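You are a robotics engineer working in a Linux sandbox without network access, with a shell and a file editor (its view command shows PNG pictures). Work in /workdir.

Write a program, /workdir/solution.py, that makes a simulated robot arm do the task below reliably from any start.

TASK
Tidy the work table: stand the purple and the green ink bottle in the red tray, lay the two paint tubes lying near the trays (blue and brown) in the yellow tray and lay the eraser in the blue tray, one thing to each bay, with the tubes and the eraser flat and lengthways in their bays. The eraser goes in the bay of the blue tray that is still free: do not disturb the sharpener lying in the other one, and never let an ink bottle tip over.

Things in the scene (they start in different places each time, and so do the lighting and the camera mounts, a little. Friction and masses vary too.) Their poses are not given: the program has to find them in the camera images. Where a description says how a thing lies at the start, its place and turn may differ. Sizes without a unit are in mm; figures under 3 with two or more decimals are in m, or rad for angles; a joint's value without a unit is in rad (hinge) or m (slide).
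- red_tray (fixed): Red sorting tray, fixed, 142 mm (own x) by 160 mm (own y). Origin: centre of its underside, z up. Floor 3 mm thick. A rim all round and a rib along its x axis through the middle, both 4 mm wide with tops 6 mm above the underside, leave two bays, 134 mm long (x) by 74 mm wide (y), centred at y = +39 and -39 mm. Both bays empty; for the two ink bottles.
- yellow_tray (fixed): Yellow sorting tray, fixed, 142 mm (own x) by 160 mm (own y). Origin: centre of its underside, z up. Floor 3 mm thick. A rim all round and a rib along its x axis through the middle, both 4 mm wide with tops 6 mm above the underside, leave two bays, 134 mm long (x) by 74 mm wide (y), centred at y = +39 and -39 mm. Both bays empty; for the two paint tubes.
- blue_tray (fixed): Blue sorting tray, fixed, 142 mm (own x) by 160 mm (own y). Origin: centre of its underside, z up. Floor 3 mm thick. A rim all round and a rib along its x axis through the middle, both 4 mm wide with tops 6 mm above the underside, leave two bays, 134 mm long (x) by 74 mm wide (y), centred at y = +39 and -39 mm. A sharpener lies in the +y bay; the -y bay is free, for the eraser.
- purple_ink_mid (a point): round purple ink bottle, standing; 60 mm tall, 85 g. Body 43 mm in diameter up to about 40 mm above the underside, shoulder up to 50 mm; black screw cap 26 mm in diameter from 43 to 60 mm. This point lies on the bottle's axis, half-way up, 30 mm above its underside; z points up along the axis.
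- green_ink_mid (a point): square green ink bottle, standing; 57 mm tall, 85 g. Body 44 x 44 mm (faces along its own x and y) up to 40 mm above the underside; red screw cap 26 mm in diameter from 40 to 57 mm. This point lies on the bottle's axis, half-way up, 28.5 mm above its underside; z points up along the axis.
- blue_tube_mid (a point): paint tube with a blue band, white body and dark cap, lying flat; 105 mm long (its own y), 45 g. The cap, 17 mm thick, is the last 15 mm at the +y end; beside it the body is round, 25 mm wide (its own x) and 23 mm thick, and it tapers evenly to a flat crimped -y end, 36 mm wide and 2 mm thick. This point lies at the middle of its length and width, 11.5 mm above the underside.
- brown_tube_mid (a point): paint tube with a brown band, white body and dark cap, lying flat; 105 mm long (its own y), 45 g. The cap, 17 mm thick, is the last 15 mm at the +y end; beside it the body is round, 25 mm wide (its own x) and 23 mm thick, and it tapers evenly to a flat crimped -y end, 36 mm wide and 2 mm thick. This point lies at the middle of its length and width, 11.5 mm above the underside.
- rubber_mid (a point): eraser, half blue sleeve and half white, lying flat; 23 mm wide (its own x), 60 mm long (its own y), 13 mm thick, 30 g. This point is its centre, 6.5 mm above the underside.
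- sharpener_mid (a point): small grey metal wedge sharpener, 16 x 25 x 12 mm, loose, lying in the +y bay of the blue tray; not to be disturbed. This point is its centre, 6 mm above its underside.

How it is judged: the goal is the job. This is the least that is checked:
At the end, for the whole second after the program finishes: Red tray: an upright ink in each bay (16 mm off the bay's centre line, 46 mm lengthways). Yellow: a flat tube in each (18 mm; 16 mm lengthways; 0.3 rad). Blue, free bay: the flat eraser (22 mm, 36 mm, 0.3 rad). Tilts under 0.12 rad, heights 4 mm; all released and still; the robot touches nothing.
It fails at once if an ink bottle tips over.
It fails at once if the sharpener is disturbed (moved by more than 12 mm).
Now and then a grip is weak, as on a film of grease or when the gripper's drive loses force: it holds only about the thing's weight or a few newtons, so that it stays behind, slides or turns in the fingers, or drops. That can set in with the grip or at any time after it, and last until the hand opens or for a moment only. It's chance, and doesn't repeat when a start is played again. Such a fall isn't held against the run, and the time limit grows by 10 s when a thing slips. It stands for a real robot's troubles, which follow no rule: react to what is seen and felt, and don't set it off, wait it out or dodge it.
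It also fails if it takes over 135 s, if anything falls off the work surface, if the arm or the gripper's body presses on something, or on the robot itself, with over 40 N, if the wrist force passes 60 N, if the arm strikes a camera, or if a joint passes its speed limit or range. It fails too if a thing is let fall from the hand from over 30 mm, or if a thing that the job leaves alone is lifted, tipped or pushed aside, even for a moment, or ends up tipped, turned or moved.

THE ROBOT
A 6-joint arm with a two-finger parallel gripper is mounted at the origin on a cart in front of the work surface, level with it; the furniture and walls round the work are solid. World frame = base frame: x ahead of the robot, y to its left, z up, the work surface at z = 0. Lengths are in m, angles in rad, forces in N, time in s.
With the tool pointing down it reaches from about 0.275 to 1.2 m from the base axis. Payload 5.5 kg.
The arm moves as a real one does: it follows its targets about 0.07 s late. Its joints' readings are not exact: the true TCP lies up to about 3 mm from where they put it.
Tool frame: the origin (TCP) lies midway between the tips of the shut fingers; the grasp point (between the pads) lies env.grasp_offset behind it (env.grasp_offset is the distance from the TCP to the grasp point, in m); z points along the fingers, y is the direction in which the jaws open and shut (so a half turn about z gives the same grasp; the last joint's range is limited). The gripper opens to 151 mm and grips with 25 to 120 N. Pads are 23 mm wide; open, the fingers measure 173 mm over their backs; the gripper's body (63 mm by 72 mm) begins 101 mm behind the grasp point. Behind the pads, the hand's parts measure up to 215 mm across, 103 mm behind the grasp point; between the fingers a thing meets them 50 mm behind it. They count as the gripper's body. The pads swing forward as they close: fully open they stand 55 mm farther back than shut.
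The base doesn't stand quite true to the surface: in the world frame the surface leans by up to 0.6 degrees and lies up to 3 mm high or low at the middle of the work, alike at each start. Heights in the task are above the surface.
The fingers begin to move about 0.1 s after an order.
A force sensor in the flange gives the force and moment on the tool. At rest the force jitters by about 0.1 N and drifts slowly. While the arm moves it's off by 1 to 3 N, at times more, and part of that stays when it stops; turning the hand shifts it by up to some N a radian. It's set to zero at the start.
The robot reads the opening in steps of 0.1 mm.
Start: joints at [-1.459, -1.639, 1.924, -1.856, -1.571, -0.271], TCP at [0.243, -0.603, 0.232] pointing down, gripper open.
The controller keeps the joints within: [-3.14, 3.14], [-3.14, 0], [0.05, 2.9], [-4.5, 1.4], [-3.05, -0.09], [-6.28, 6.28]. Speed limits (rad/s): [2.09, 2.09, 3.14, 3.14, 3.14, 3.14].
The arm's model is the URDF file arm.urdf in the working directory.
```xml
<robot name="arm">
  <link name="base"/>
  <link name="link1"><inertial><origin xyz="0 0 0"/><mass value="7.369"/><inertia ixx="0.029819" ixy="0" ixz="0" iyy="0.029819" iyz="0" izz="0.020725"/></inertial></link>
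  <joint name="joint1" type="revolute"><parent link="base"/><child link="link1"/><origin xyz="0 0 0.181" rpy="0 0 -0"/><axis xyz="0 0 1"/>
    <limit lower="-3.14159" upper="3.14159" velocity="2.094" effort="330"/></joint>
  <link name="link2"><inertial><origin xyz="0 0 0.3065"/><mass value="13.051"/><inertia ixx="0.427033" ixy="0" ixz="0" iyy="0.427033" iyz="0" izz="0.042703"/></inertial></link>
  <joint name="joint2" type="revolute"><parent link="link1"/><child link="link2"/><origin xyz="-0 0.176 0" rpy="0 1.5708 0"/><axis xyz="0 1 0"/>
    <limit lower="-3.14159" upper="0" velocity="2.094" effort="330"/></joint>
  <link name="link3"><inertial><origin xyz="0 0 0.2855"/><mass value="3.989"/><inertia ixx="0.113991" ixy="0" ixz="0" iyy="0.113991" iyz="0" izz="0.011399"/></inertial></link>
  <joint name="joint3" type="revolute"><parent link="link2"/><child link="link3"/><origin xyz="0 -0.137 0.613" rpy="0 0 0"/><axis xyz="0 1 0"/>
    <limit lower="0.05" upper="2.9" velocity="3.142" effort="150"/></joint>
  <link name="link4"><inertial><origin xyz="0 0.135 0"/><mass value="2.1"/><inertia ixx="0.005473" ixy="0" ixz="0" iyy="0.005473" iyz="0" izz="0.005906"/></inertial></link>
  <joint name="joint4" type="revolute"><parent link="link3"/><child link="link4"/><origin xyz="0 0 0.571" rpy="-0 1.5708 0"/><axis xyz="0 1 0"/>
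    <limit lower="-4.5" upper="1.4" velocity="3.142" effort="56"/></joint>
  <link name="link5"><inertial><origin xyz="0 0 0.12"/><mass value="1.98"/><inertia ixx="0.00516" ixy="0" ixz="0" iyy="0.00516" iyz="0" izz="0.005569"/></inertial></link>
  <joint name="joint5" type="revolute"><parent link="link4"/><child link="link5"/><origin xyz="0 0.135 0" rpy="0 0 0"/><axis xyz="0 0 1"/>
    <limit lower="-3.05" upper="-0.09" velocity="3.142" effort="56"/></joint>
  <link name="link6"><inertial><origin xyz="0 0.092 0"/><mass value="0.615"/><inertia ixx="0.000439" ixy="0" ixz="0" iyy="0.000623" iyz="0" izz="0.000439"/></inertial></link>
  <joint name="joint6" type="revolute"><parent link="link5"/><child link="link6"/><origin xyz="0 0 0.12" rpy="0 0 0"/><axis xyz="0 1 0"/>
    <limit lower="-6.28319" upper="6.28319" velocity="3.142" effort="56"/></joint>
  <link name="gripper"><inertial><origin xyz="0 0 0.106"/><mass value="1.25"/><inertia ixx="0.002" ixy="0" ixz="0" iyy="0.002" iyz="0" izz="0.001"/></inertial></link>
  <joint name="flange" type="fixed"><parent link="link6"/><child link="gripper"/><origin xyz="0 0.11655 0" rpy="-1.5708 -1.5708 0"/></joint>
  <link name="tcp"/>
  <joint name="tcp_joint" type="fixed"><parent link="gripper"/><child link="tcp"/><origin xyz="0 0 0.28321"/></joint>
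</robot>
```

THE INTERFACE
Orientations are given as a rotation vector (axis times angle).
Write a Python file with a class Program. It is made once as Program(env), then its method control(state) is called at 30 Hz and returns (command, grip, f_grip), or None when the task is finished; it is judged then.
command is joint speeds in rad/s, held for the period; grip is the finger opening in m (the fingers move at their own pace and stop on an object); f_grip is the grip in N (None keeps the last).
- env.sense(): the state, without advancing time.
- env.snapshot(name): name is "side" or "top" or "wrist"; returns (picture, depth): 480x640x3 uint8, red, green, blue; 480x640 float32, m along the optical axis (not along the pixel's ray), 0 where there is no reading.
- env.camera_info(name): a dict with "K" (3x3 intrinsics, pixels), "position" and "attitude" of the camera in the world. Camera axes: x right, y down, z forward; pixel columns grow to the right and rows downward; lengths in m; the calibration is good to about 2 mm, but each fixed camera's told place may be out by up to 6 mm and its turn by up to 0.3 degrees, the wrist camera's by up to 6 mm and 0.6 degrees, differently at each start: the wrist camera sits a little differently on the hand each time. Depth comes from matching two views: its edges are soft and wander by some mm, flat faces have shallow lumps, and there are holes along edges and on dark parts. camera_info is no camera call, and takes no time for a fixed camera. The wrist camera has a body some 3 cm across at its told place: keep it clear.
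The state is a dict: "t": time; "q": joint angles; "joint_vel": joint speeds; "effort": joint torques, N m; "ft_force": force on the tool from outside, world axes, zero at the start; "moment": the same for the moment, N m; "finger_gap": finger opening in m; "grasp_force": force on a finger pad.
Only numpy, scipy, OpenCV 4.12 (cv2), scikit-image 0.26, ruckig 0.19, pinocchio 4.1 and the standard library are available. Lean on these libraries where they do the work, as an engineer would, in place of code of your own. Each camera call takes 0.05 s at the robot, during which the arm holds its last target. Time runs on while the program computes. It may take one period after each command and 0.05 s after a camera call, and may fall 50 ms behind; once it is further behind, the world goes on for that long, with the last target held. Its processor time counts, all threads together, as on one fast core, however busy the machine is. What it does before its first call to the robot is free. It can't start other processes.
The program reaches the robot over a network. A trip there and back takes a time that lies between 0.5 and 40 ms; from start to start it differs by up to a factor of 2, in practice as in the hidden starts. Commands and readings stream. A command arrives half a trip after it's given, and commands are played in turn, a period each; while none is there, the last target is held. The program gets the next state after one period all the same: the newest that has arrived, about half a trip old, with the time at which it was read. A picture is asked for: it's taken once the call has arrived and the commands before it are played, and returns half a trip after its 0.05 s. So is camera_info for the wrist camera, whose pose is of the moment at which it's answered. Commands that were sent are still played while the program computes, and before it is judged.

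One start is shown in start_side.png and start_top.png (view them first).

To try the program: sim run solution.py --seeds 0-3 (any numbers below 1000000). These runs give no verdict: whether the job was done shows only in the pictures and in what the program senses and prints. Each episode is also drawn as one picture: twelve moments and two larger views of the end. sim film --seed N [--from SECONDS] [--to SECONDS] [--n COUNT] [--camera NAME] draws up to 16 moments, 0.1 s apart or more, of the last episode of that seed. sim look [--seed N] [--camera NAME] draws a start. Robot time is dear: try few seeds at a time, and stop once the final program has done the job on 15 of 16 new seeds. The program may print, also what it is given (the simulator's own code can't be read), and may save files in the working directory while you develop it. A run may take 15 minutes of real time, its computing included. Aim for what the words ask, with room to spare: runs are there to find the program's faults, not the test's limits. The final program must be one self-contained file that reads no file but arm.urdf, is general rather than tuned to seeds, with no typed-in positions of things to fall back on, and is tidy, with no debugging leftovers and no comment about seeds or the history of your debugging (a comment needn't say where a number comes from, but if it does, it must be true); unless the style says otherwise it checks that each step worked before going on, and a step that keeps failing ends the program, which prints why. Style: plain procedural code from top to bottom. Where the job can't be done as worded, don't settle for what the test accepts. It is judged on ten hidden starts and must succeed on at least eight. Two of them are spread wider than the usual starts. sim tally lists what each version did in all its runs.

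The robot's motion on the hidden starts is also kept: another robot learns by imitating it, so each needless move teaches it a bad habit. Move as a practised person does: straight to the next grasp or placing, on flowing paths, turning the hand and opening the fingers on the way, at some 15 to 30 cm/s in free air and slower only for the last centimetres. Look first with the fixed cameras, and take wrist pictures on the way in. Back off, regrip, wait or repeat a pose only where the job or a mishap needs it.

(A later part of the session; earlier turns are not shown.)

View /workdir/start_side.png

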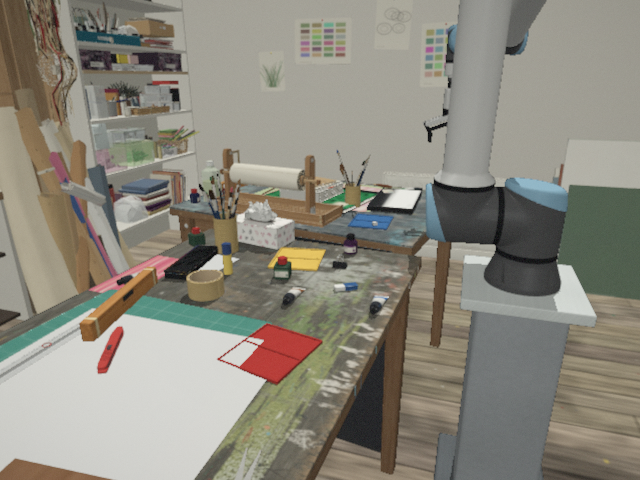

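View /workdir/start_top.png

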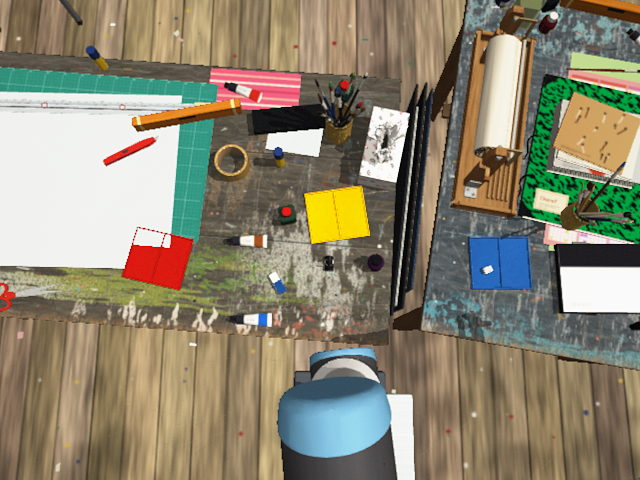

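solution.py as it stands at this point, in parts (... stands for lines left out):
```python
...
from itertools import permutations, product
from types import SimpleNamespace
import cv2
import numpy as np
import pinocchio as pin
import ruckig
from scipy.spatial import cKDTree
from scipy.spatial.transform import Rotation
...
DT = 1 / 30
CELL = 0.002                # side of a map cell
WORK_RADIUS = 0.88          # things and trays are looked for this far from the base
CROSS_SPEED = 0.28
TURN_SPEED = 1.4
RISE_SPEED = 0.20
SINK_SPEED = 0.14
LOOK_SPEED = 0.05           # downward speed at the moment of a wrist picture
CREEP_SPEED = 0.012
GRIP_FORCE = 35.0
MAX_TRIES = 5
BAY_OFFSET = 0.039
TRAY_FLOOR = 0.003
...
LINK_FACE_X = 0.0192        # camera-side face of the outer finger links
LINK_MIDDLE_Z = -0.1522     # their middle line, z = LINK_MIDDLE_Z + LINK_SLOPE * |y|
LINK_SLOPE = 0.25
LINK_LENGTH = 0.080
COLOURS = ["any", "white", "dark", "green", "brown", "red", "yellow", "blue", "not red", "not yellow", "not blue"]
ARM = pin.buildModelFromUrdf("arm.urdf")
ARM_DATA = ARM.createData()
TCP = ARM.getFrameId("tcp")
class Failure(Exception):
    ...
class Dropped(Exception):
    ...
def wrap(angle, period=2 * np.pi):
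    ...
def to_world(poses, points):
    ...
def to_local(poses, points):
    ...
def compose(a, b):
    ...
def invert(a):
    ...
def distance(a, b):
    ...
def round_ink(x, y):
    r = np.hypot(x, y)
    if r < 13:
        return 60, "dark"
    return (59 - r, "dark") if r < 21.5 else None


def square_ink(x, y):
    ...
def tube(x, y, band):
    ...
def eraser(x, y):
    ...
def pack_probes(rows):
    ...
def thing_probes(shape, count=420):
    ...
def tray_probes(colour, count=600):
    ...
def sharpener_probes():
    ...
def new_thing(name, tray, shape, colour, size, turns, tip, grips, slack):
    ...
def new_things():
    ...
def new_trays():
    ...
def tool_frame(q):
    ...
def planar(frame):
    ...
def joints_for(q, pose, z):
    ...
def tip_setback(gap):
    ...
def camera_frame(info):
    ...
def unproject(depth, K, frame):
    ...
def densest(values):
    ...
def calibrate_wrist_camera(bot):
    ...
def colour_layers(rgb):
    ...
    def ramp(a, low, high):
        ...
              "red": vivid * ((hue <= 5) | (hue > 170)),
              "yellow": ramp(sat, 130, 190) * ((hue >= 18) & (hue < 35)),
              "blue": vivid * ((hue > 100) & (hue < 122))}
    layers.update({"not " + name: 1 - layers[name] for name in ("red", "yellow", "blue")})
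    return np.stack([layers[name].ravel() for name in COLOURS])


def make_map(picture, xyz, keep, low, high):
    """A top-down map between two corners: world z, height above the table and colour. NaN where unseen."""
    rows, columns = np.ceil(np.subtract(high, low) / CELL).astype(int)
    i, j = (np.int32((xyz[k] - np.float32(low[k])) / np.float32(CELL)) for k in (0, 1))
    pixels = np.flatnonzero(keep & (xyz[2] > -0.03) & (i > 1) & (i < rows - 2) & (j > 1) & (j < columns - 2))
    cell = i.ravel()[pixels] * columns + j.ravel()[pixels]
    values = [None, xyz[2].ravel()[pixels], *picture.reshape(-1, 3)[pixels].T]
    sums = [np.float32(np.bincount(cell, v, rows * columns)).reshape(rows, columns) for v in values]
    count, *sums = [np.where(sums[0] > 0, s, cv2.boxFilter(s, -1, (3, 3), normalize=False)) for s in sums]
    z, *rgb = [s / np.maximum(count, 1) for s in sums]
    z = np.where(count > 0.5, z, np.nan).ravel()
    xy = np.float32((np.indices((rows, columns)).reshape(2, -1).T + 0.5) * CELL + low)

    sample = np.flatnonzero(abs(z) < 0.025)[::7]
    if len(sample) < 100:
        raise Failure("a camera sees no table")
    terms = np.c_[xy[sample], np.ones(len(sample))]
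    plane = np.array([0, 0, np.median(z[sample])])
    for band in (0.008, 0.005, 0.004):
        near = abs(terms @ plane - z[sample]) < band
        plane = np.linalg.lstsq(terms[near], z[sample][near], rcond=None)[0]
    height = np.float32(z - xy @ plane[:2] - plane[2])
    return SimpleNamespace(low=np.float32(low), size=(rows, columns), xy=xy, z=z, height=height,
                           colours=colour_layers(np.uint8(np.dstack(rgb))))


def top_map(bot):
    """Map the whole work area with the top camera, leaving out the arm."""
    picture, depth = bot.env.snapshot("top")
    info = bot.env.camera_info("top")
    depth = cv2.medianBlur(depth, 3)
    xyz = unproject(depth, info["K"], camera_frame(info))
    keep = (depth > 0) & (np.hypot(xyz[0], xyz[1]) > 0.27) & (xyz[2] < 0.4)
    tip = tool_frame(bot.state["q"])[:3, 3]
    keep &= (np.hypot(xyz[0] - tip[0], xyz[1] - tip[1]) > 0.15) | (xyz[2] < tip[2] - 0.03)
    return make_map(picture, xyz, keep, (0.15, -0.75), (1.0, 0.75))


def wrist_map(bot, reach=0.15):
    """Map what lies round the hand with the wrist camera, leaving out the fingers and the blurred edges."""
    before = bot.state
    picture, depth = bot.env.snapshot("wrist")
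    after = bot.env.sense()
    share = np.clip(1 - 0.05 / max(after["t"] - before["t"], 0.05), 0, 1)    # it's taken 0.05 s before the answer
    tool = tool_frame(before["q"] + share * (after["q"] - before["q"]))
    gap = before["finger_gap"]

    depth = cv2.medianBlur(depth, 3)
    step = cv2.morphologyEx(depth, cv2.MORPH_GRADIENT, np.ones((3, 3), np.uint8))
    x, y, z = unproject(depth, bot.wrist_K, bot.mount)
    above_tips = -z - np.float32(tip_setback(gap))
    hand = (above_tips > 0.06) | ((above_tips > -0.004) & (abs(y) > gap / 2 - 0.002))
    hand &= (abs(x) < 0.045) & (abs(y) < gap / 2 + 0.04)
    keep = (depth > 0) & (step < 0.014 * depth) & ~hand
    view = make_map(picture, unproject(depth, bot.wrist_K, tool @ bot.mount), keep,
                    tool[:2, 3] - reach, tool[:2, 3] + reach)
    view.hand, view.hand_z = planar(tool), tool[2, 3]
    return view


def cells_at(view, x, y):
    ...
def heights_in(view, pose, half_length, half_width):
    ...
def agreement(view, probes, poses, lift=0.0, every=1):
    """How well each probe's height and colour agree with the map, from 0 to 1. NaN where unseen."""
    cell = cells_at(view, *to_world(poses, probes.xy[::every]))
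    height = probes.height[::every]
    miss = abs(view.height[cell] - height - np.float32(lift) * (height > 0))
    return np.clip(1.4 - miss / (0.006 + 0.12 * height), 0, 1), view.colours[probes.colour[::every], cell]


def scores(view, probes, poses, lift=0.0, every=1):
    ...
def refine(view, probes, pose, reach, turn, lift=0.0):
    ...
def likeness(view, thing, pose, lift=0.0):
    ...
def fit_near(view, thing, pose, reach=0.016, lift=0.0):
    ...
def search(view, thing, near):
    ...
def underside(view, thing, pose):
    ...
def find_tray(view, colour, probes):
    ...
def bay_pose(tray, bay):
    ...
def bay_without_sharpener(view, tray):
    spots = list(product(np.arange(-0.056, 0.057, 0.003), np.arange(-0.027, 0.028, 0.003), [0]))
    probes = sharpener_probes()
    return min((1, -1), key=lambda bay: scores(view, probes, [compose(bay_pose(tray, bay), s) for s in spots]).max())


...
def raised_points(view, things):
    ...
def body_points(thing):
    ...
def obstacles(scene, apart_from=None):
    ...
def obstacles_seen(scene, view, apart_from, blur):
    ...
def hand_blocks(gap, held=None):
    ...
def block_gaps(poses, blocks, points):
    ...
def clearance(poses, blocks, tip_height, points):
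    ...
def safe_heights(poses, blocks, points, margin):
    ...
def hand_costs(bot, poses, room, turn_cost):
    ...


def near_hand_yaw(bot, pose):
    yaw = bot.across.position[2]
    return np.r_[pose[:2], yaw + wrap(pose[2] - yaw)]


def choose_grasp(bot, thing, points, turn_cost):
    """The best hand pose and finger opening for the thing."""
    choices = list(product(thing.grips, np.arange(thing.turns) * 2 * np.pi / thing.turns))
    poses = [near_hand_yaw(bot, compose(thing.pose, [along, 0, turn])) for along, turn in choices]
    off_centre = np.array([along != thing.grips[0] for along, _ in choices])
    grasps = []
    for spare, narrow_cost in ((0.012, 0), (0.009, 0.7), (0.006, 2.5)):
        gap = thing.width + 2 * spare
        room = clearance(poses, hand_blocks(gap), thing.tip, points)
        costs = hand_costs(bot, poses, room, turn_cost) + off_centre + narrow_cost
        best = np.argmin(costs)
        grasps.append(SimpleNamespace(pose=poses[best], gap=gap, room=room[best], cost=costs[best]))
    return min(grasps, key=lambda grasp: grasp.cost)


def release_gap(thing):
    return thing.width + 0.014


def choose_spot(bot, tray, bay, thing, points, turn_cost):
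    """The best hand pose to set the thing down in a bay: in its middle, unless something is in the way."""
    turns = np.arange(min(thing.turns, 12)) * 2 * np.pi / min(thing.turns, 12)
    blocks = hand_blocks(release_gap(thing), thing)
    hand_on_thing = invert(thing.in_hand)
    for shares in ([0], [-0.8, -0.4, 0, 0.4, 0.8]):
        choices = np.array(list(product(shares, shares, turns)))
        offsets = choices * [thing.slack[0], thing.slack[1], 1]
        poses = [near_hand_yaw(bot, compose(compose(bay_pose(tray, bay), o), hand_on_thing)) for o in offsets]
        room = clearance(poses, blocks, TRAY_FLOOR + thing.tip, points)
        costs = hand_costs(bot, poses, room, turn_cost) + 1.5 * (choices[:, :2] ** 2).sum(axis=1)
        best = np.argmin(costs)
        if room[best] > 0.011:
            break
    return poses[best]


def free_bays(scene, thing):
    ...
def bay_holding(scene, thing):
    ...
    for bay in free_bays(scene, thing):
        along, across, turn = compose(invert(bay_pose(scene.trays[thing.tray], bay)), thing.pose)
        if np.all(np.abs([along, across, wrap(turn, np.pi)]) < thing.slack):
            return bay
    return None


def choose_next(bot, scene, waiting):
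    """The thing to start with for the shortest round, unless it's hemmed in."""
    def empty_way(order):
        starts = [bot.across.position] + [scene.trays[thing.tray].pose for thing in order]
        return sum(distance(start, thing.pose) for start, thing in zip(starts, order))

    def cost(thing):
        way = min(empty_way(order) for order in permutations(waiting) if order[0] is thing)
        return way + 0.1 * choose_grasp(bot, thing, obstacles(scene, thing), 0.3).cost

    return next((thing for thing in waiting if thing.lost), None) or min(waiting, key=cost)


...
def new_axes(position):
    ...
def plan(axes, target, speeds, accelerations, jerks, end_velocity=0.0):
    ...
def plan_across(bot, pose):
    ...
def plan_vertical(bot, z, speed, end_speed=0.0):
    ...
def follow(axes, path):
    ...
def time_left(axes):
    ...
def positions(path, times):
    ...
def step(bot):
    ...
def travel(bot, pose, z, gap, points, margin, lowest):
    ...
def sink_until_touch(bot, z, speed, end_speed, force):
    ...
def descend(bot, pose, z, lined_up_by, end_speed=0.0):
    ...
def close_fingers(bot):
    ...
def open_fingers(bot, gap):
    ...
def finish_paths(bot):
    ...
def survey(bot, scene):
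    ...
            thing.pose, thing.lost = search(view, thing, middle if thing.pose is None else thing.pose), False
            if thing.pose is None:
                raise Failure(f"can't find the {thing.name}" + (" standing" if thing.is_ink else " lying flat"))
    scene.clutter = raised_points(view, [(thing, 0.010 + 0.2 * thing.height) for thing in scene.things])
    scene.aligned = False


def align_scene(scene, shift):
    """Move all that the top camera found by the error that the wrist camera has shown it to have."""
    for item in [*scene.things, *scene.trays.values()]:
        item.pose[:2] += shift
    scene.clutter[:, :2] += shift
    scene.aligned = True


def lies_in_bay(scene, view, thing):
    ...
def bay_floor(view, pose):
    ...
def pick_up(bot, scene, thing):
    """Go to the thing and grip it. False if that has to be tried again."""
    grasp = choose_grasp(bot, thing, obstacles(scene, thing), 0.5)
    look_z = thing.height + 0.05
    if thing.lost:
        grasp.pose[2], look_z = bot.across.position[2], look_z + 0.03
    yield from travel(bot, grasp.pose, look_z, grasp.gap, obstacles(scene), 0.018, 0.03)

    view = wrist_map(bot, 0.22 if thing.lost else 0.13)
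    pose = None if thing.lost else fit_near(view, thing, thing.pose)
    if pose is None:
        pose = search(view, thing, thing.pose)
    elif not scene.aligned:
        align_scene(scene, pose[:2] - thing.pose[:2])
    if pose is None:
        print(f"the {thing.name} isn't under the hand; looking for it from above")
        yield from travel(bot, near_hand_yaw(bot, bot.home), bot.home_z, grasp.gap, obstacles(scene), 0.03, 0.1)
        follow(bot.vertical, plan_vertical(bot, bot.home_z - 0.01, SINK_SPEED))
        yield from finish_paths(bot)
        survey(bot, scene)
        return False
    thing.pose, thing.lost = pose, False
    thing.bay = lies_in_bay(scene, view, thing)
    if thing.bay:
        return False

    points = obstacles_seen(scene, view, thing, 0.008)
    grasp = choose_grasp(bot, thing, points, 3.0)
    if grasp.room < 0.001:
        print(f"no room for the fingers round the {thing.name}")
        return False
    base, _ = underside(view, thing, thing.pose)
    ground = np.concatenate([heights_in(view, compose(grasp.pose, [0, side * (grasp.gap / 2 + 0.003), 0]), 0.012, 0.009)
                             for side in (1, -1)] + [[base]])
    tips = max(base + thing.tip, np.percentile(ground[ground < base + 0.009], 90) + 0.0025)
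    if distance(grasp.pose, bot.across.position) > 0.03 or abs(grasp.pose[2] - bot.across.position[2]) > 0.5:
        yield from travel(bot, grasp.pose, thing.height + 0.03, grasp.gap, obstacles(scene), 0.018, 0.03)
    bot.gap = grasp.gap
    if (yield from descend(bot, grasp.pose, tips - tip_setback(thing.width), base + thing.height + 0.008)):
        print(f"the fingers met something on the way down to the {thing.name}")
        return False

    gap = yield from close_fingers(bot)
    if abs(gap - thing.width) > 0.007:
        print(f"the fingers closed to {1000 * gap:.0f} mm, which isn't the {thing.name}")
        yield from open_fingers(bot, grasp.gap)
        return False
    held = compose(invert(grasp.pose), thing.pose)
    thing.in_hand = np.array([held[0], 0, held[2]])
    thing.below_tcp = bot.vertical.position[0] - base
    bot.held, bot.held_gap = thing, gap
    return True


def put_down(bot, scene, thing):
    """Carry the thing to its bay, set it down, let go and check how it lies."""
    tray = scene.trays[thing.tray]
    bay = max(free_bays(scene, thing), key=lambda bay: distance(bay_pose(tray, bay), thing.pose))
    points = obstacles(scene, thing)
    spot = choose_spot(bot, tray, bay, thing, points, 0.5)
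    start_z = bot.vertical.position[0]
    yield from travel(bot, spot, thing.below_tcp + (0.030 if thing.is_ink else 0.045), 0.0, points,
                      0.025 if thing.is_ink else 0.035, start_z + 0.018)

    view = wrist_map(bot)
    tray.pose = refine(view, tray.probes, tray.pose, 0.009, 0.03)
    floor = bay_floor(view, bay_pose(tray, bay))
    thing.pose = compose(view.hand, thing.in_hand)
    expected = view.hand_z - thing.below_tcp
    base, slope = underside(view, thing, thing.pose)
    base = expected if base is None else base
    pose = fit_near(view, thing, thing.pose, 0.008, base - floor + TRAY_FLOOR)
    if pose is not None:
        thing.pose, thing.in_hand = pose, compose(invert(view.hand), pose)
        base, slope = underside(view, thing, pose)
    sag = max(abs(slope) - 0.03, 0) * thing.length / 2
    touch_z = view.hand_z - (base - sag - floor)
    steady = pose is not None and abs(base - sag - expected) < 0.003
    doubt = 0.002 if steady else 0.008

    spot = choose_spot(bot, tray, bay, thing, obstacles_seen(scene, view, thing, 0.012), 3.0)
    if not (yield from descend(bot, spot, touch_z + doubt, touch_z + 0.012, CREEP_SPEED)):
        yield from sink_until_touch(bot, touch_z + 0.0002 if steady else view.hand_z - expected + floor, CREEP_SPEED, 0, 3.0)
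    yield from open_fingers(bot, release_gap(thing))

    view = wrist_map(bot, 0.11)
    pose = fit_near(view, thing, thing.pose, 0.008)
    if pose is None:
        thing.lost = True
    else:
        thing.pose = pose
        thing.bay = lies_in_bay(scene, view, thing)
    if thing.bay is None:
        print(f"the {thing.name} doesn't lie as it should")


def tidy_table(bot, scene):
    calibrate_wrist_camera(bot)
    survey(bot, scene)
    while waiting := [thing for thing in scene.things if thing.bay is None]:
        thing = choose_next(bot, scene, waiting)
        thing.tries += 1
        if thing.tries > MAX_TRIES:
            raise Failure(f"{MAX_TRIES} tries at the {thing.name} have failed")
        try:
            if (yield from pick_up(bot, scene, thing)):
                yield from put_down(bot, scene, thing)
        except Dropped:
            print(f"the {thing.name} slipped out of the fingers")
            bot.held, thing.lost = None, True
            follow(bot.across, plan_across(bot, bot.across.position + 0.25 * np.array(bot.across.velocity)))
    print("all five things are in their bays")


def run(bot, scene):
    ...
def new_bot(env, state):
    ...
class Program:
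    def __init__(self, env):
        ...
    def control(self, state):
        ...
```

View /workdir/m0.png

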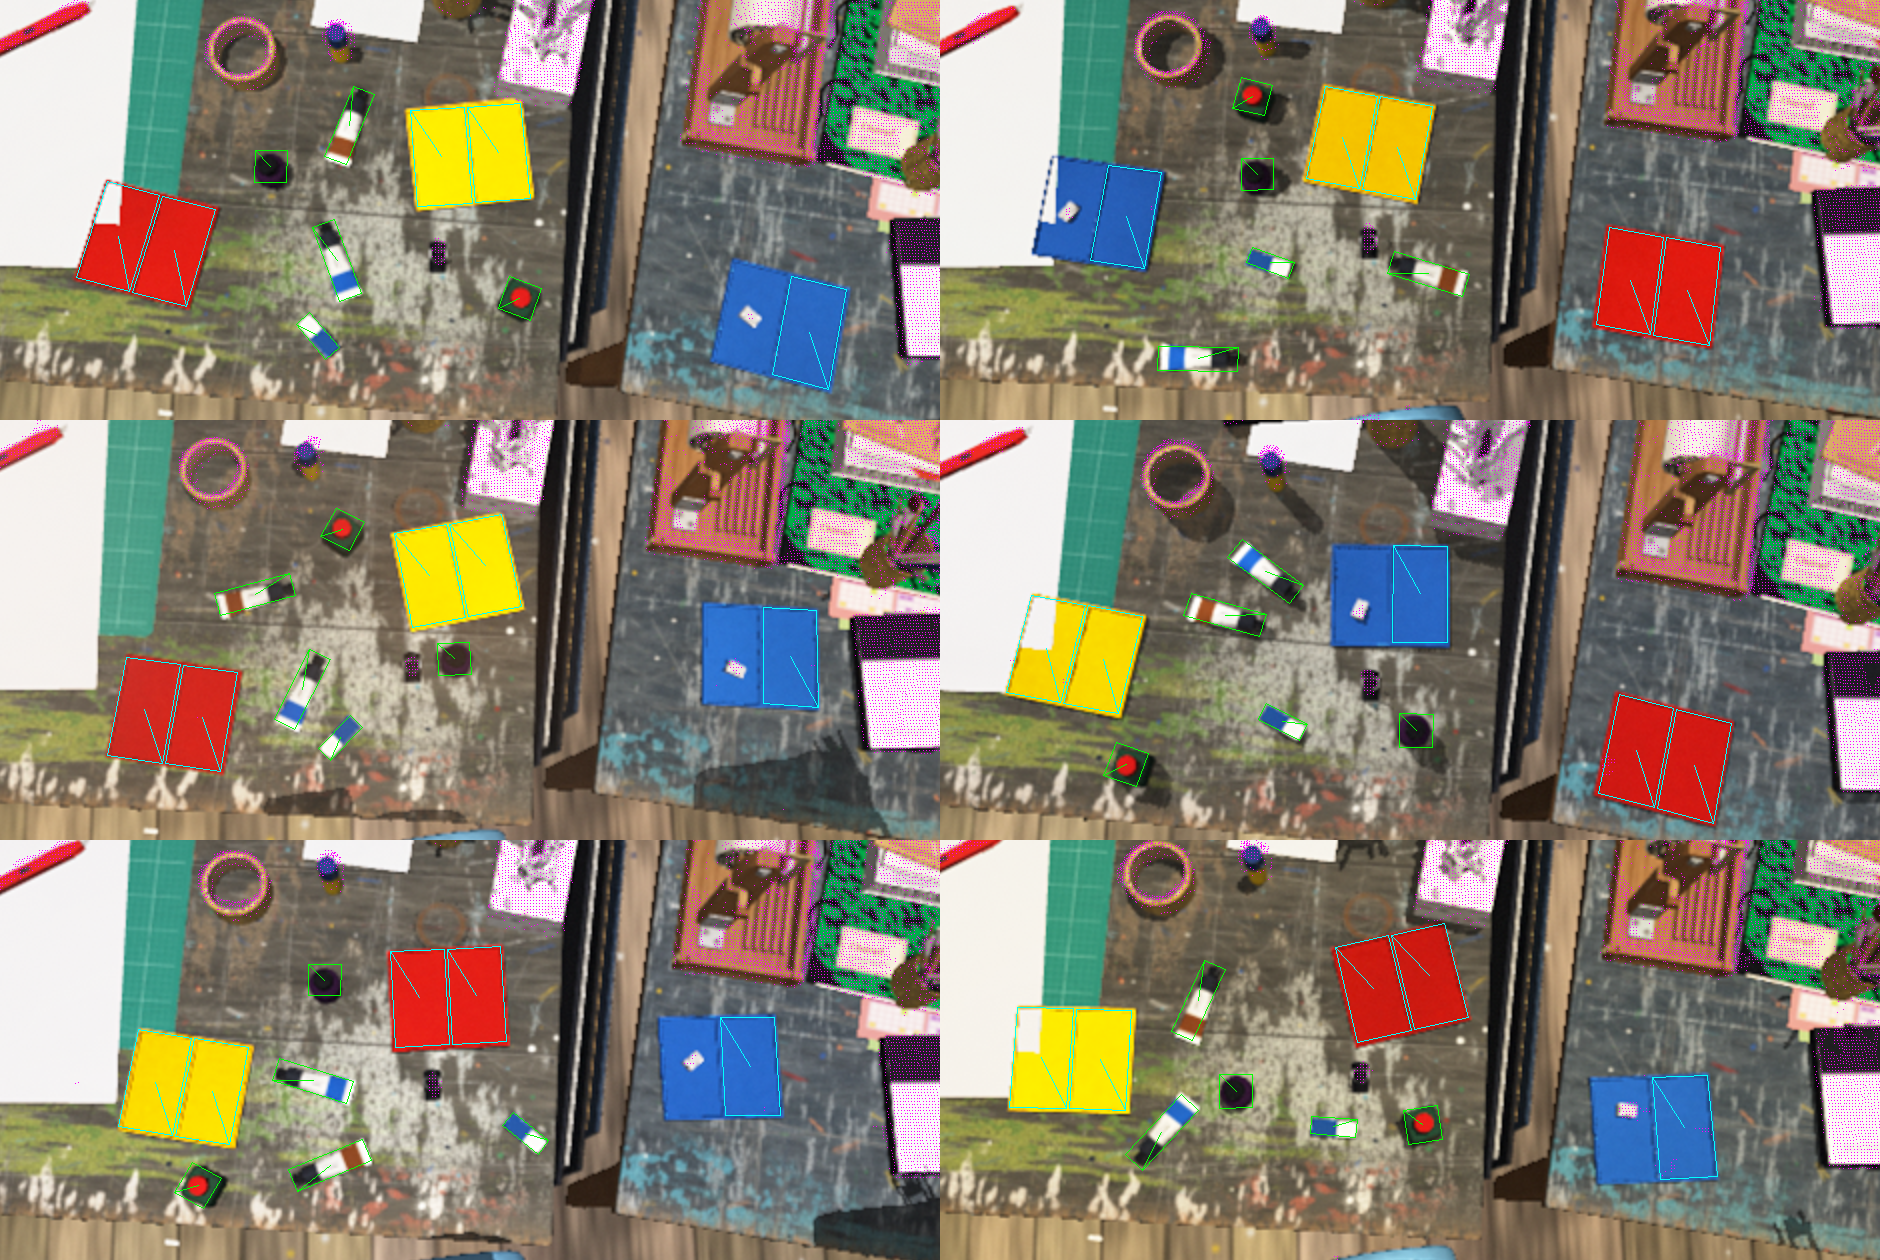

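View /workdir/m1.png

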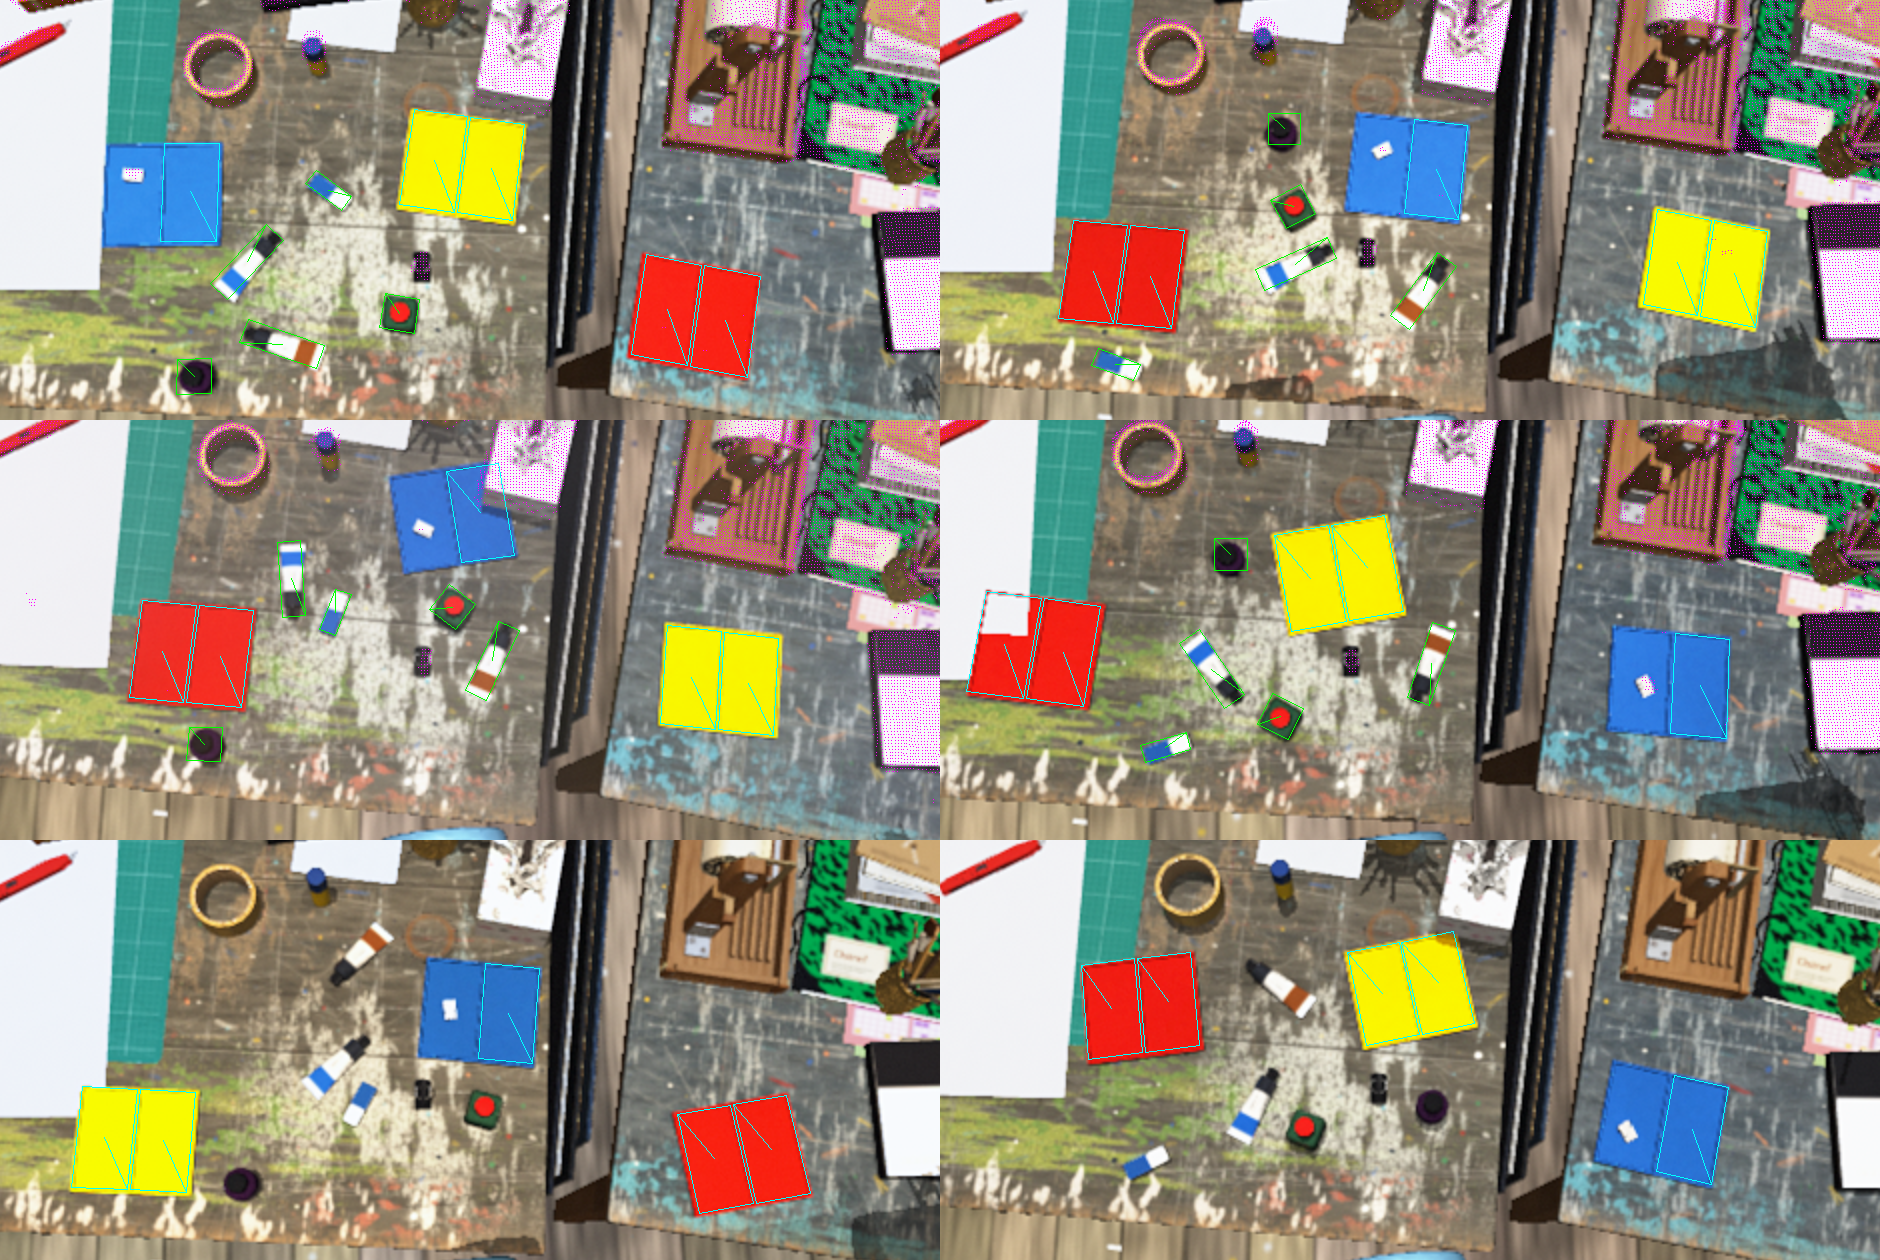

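```bash
cd /workdir; cat > t2.py <<'E'
exec(open('t_top.py').read().split('out=[]')[0])
for f,uv in(('p8',(230,322)),('p9',(356,283)),('p10',(337,259))):
    d=pickle.load(open(f'data/{f}.pkl','rb'));P=S.Program(Env(d))
    (im,dep),ci=d['top'];xyz=S.unproject(dep,ci['K'],S.camera_frame(ci));u,v=uv
    print(np.where(dep>0,xyz[2]*1000,-1)[v-10:v+11,u-10:u+11].astype(int))
    print(im[v,u-9:u+10].T)
E
python t2.py
```

```text
[[  4  13  26  41  -1  -1  -1  -1  -1  -1  -1  -1  -1  -1  44  38  32  27  -1  13   2]
 [  4  18  30  34  -1  -1  -1  -1  52  -1  -1  -1  -1  -1  41  39  31  25  -1   7   3]
 [  4  16  22  33  41  -1  -1  52  50  50  49  47  36  37  34  33  29  28  -1   7   0]
 [  0   7  20  29  40  45  48  49  43  42  42  41  41  35  27  28  25  -1  12   4  -1]
 [ -2  11  12  18  25  29  34  33  38  39  39  36  32  29  28  22  -1  -1   2  -1   2]
 [  1   0  10  14  23  30  31  25  25  24  29  28  27  19  20  21  -1   3   2   5   0]
 [ -4   0   0  11  15  18  18  18  18  18  15  20  15  10  17  10   5   3   3  -3  -2]
 [ -4   1   0   0   1   5  11  10  13  11   2   8   7   5   0   0   2   4   2  -1   1]
 [ -8  -2  -2   0   0   1   2   1  -1  -1   0   3   0   0   0  -5   0   1   1   0   0]
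 [ -7  -4  -5   0   0   0   0  -1  -3  -1  -1   3   3   2  -3  -3  -4  -1  -2  -4  -1]
 [ -9 -10  -6  -3  -2  -7  -1  -1  -6   3  -6  -3  -4  -1  -3   0   0  -3   1  -5  -1]
 [ -1  -5  -7  -5  -5  -5  -5  -3   0  -3  -2  -3  -4  -7  -3   0   3  -3  -3  -3  -5]
 [ -3  -4  -3  -9  -5  -3  -9  -6  -3  -5  -2  -2   0   1   0  -3   0  -6   0  -4  -3]
 [ -4  -3  -7  -6  -4  -3   0  -5  -6  -5  -1  -3  -2  -5  -3  -4   0  -1  -1  -2  -4]
 [ -7  -5  -1  -6  -5  -8  -5  -5  -9  -2  -4  -5  -3  -4  -6   4   0  -5  -4  -3  -2]
 [ -7  -9  -4  -3  -5  -4  -1  -7  -5  -7  -1  -4  -4  -4  -6  -2  -2  -5  -4  -1  -2]
 [-11  -7  -3  -6  -1  -6  -2  -6  -4  -1  -3   0  -6   0  -4  -2   0  -2  -1  -7   0]
 [ -4  -6 -10  -9 -11  -6  -7  -7  -5  -6  -3  -5  -8  -4  -8  -1  -6  -3  -9  -4  -4]
 [ -4   0 -12 -10  -7 -10  -6  -6  -1  -6  -1  -1  -4   0  -1  -1  -2  -7  -1  -2  -5]
 [  0  -4  -7  -5  -8  -5  -7  -3  -6  -3  -4  -6  -4  -6  -7  -6  -2  -4   0  -8  -2]
 [ -7  -9  -3 -12  -6  -8  -4  -7  -3  -3  -5  -3   0  -3  -3 -11  -4  -6  -9  -2   0]]
[[139 150 159 146 142 161 173 167 164 174 185 182 181 211 206 145 148 152 172]
 [126 134 144 132 129 152 164 159 155 164 175 175 171 192 186 129 131 138 156]
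 [ 89 104 110  96  91 100 110 101 101 107 107  96 107 149 151 102  99 101 119]]
[[ -5   5  20  30  38  32  44  -1  -1  -1  -1  -1  -1  -1  -1  33  31  22  17   5  -1]
 [ -1   0  15  23  35  35  40  41  -1  -1  -1  -1  -1  -1  -1  36  25  22  10   0  -4]
 [  1   5  10  21  30  31  29  40  41  -1  -1  -1  -1  -1  -1  28  19  14  10   4  -3]
 [ -1   2   7  13  24  27  28  29  32  -1  -1  -1  -1  -1  31  26  17   9   3   0  -6]
 [ -2  -3   4  16  19  21  29  24  31  29  -1  -1  31  30  30  25  18   7  -3  -6  -8]
 [-12  -5   5   5   8  18  18  18  25  23  20  21  24  19  22  14   7   1   1  -5  -4]
 [ -6  -7  -6  -1   6   5  10  12  13  20  18  21  16  16  13   7   5  -7  -4 -10 -11]
 [-10 -11  -2  -5   0   0   0   4   2   8   6  15  14  14   9   0   5  -5  -5  -8  -6]
 [ -9 -11  -9  -8  -4  -3  -2   0   1   6   4   1   1   4   3   1   0  -9 -12 -15  -9]
 [ -5  -7  -7 -14  -7  -3 -11  -2  -5  -9   0  -1   3  -1  -1  -3  -9  -7  -6 -11  -7]
 [-10 -11  -8 -11  -3 -10  -7 -10  -8  -3  -6  -4  -7  -6  -8  -8  -9 -10 -11  -7 -10]
 [ -8  -6 -10  -7 -12 -12 -10  -1  -8  -6  -7  -7  -5  -4 -10  -5  -4  -9  -6  -8  -3]
 [-11 -10 -13 -11 -12 -10  -8 -12  -9  -8  -7 -11  -6  -1  -4  -5  -5  -7  -4  -9  -4]
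 [ -8 -12 -10  -8  -7 -10  -3 -11 -11  -7  -8  -7 -10 -10 -10  -5  -8  -1  -7  -4  -7]
 [-11  -7  -7 -13 -10  -8  -6  -6  -5  -8  -3 -10  -2  -4  -8  -5  -1  -5  -7  -1 -12]
 [-13 -10  -8 -14 -16 -10  -8  -8  -4  -9  -7 -10  -9  -5  -5  -6  -3  -4  -4  -4  -1]
 [ -7  -5  -7 -10 -13  -8 -12 -14  -7 -10  -6  -8  -7  -7   0  -6  -7  -3  -5 -10  -7]
 [ -9 -12  -6 -10  -4 -13  -1 -12 -12  -6  -8  -8  -4  -9  -8  -5 -10  -5  -8  -6  -7]
 [ -7 -10 -11 -11  -5  -2 -12  -8  -5 -10  -7  -3 -12  -5  -8  -4 -13  -5  -8  -8  -3]
 [ -4 -15 -13  -5 -12  -3  -5  -7  -7 -10  -7  -6 -10  -7  -6  -1  -3  -5  -6 -10 -10]
 [ -9 -12  -8  -7  -7  -3  -8  -8  -5  -9  -8 -10  -4  -5 -10  -5 -10  -9 -10  -1  -3]]
[[126 121 108  98 114 119 107 103 125 138 122 113 124 114 159 205 190 167 157]
 [123 116 104  96 111 116 104 100 123 135 120 110 118 112 156 203 186 162 154]
 [ 88  89  81  78  97 104  92  87 110 120 107  97 106 100 143 184 166 141 131]]
[[-1 -4 -1  0  7  0  2  2  5  6  4  6  9  0  1  1  0 -2  0  1  0]
 [-5 -2  1  0  7  1  8  9 11 17 13 13  8  5 -4 -3 -7  1 -1 -7 -3]
 [-1  0  3  1  2 10  2 13 23 -1 -1 20 20 10  2  1  3 -4  3 -2  1]
 [ 0  0  3  2  5  8 23 -1 -1 -1 41 37 32 25 10  4  4  0 -3 -5 -5]
 [-3 -2  3  2  8 17 -1 41 45 45 55 47 42 31 21 11  8  5 -1  0 -5]
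 [ 0  1  0 10 16 -1 35 44 57 56 54 55 55 41 31 24 16 10  2 -3 -3]
 [ 0  3  7 14 -1 37 37 60 53 60 55 58 55 49 41 32 27 12  8  1  2]
 [ 2  0  6 17 25 42 52 59 58 55 59 56 55 53 52 38 26 16  9  4 -4]
 [ 0  4 13 16 28 38 45 56 59 58 62 48 60 57 53 44 26 22 10  5 -5]
 [ 4  4  9 19 31 39 47 55 57 65 59 59 61 52 49 45 34 22 10 12  3]
 [ 1  4 11 21 31 45 48 53 60 61 63 59 59 52 49 40 34 24 15  5  5]
 [ 0  9  9 27 28 40 49 54 53 56 56 54 55 53 49 41 34 21 13  7  5]
 [ 5  0 13 24 28 41 43 49 56 51 57 54 52 46 46 39 35 22 11  9  3]
 [ 4  4 19 24 26 40 43 49 47 52 58 51 52 44 44 36 35 25 15  8  0]
 [ 3  4 10 24 29 39 41 46 47 44 54 50 48 43 38 34 24 18 10  1  0]
 [ 0  5  8 21 25 31 39 42 43 41 45 46 42 42 34 28 26 12  4  6 -1]
 [-1  2 11 15 22 -1 33 32 36 44 43 40 41 39 26 29 19 14  8  0 -4]
 [-3  0  5  9 17 26 27 30 34 38 40 36 37 35 26 25 20 10  0 -2 -1]
 [ 0 -3  2  0 12 17 21 25 29 29 39 36 30 27 26 14 11  5  3  0 -3]
 [-5 -8  2  4  6  8 10 14 22 22 24 22 19 20 12 15  1  1  0 -2 -4]
 [-4  0 -1 -4  3  0 12 11 11 21 16 16 18 15  6  8  2 -1 -3  0 -1]]
[[83 93 75 68 61 67 73 57 59 57 59 60 60 59 60 69 77 79 98]
 [71 79 55 40 39 50 57 45 44 42 45 46 46 44 43 41 42 52 81]
 [57 68 56 48 39 46 53 35 37 33 37 36 37 37 39 50 60 59 70]]
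```

```bash
cd /workdir; python - <<'E'
s=open('solution.py').read()
def rep(a,b):
    global s
    assert s.count(a)==1,a
    s=s.replace(a,b)
rep('return (59 - r, "dark") if','return (59 - r, "any") if')
rep('''    depth = cv2.medianBlur(depth, 3)
    xyz = unproject(depth, info["K"], camera_frame(info))
    keep = (depth > 0) & (np''','''    depth = np.where(depth > 0, depth, np.float32(9))
    for _ in range(6):                                        # holes take the height of their highest neighbour
        depth = np.where(depth < 9, depth, cv2.erode(depth, cv2.getStructuringElement(cv2.MORPH_CROSS, (3, 3))))
    xyz = unproject(cv2.medianBlur(depth, 3), info["K"], camera_frame(info))
    keep = (np''')
rep('(0.15, -0.75), (1.0, 0.75))','(0.2, -0.7), (0.95, 0.75), 0.25)')
rep('tool[:2, 3] + reach)','tool[:2, 3] + reach, 0.1)')
rep('''keep, low, high):
    """A top-down map between two corners: world z, height above the table and colour. NaN where unseen."""''','''keep, low, high, softness):
    """A top-down map between two corners: world z, height above the table and colour. NaN where unseen.
    softness is the share of a small thing's height by which this camera may misjudge it."""''')
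rep('height=height,\n','height=height, softness=softness,\n')
rep('0.006 + 0.12 * height','0.006 + view.softness * height')
rep('''    spots = list(product(np.arange(-0.056, 0.057, 0.003), np.arange(-0.027, 0.028, 0.003), [0]))
    probes = sharpener_probes()
    return min((1, -1), key=lambda bay: scores(view, probes, [compose(bay_pose(tray, bay), s) for s in spots]).max())
''','''    spots = np.array(list(product(np.arange(-0.056, 0.057, 0.003), np.arange(-0.027, 0.028, 0.003))))

    def evidence(bay):
        x, y = to_world(bay_pose(tray, bay), spots)
        return scores(view, sharpener_probes(), np.c_[x, y, np.zeros_like(x)]).max()

    return min((1, -1), key=evidence)
''')
open('solution.py','w').write(s)
E
python t_top.py 'data/p*.pkl'
cat > tail.py <<'E'

# ---- development logging
import pickle as _pk, time as _tm, os as _os
_L={'st':[],'pics':[],'ev':[]}
def _wrap(name,fmt):
    f=globals()[name]
    def g(*a,**k):
        t=_tm.process_time();r=f(*a,**k)
        _L['ev'].append((_B.state['t'],name,round((_tm.process_time()-t)*1e3),fmt(a,r)));return r
    globals()[name]=g
_r=lambda x:None if x is None else np.round(np.array(x,float),4).tolist()
_wrap('likeness',lambda a,r:(a[1].name,_r(a[2]),_r(r)))
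_wrap('underside',lambda a,r:(_r(r[0]),_r(r[1])))
_wrap('bay_floor',lambda a,r:(_r(a[1]),_r(r)))
_wrap('wrist_map',lambda a,r:(_r(r.hand),_r(r.hand_z),len(_L['pics'])-1))
_wrap('choose_spot',lambda a,r:_r(r))
_wrap('choose_next',lambda a,r:r.name)
_wrap('align_scene',lambda a,r:_r(a[1]))
_wrap('choose_grasp',lambda a,r:(a[1].name,_r(r.pose),_r(r.gap),_r(r.room),a[3]))
class _Env:
    def __init__(s,e): s.e=e;s.sense=e.sense
    def camera_info(s,n):
        r=s.e.camera_info(n);_L['pics'][-1]['info']=r;return r
    def snapshot(s,n):
        r=s.e.snapshot(n);_L['pics'].append(dict(cam=n,pic=r,before=_B.state,after=s.e.sense()));return r
_P=Program
class Program(_P):
    def __init__(s,env):
        global _B
        _P.__init__(s,_Env(env));_B=s.bot;s.f=f'/workdir/logs/{int(_tm.time()*1000)%10**8}_{_os.getpid()}';print(s.f);s.out=open(s.f+'.st','wb');s.n=[0,0]
    def control(s,st):
        t=_tm.process_time();r=_P.control(s,st);b=s.bot
        row=dict(st,cmd=np.r_[b.across.position,b.vertical.position],gapc=b.gap,held=b.held.name if b.held else '',cpu=_tm.process_time()-t)
        _pk.dump((row,_L['pics'][s.n[0]:],_L['ev'][s.n[1]:]),s.out);s.out.flush();s.n=[len(_L['pics']),len(_L['ev'])]
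        return r
E
cat > dev.sh <<'E'
cd /workdir; mkdir -p logs; cat solution.py tail.py > dev.py; sim run dev.py --seeds $1 | tee -a runs.txt
E
cat > rd.py <<'E'
import pickle,sys,numpy as np
def load(f):
    rows,pics,ev=[],[],[];h=open(f if f.endswith('.st') else f+'.st','rb')
    while True:
        try: r,p,e=pickle.load(h)
        except Exception: break
        rows.append(r);pics+=p;ev+=e
    return rows,pics,ev
if __name__=='__main__':
    rows,pics,ev=load(sys.argv[1]);a,b=(map(float,sys.argv[2:4]) if len(sys.argv)>2 else (0.01,999))
    for e in ev:
        if a<=e[0]<=b and not(e[1]=='choose_grasp' and e[3][-1]==.3): print(f'{e[0]:.2f}',*e[1:])
    print('cpu',[(round(r['t'],1),round(r['cpu']*1e3)) for r in rows if r['cpu']>.02])
E
bash dev.sh 0
```

```text
data/p0.pkl 0.84 [  81.952   -7.71  -221.712] [(0.94, 0.83), (0.76, 0.77), (0.93, 0.92), (0.91, 0.9), (0.88, 0.88)] [0.91, 0.88, 0.94]
data/p1.pkl 0.82 [  83.066   -6.88  -223.753] [(0.9, 0.82), (0.78, 0.75), (0.86, 0.88), (0.84, 0.87), (0.87, 0.87)] [0.95, 0.92, 0.89]
data/p10.pkl 0.83 [  82.386   -2.235 -226.218] [(0.8, 0.76), (0.63, 0.7), (0.85, 0.89), (0.83, 0.87), (0.81, 0.88)] [0.9, 0.88, 0.92]
data/p11.pkl 0.76 [  83.586   -7.822 -225.188] [(0.81, 0.75), (0.88, 0.78), (0.89, 0.9), (0.95, 0.92), (0.88, 0.91)] [0.93, 0.89, 0.91]
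data/p2.pkl 0.71 [  78.396   -6.029 -220.979] [(0.85, 0.78), (0.68, 0.75), (0.82, 0.89), (0.94, 0.92), (0.85, 0.9)] [0.92, 0.92, 0.93]
data/p3.pkl 0.76 [  80.895   -1.865 -222.256] [(0.78, 0.81), (0.78, 0.79), (0.87, 0.88), (0.86, 0.89), (0.86, 0.91)] [0.91, 0.87, 0.95]
data/p4.pkl 0.61 [  77.745   -6.13  -227.816] [(0.85, 0.82), (0.77, 0.75), (0.89, 0.88), (0.89, 0.92), (0.94, 0.93)] [0.93, 0.9, 0.95]
data/p5.pkl 0.76 [  74.647   -7.38  -225.636] [(0.91, 0.82), (0.8, 0.76), (0.85, 0.91), (0.94, 0.89), (0.82, 0.86)] [0.92, 0.94, 0.96]
data/p6.pkl 0.73 [  78.596   -7.674 -218.981] [(0.93, 0.84), (0.81, 0.76), (0.86, 0.88), (0.84, 0.9), (0.79, 0.89)] [0.94, 0.93, 0.81]
data/p7.pkl 0.75 [  78.421   -4.503 -221.737] [(0.84, 0.82), (0.7, 0.75), (0.86, 0.91), (0.89, 0.89), (0.88, 0.89)] [0.9, 0.9, 0.93]
data/p8.pkl 0.77 [  80.5     -4.139 -222.321] [(0.81, 0.79), (0.77, 0.77), (0.87, 0.91), (0.88, 0.9), (0.87, 0.88)] [0.93, 0.9, 0.92]
data/p9.pkl 0.81 [  79.306   -8.518 -222.12 ] [(0.59, 0.71), (0.77, 0.75), (0.92, 0.9), (0.9, 0.89), (0.88, 0.9)] [0.9, 0.88, 0.93]
seed 0: ran (37.61 s, 0.61 s of it while the program computed)
  peaks (forces smoothed over 0.04 s; joint_speed as a share of its limit): {'wrist_N': 20.11, 'joint_speed': 0.37}
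  printed:
    /workdir/logs/18010227_1398
    the green ink slipped out of the fingers
    all five things are in their bays
seed 0 drawn, picture: /workdir/pics/film_14_0.png
1 run
```

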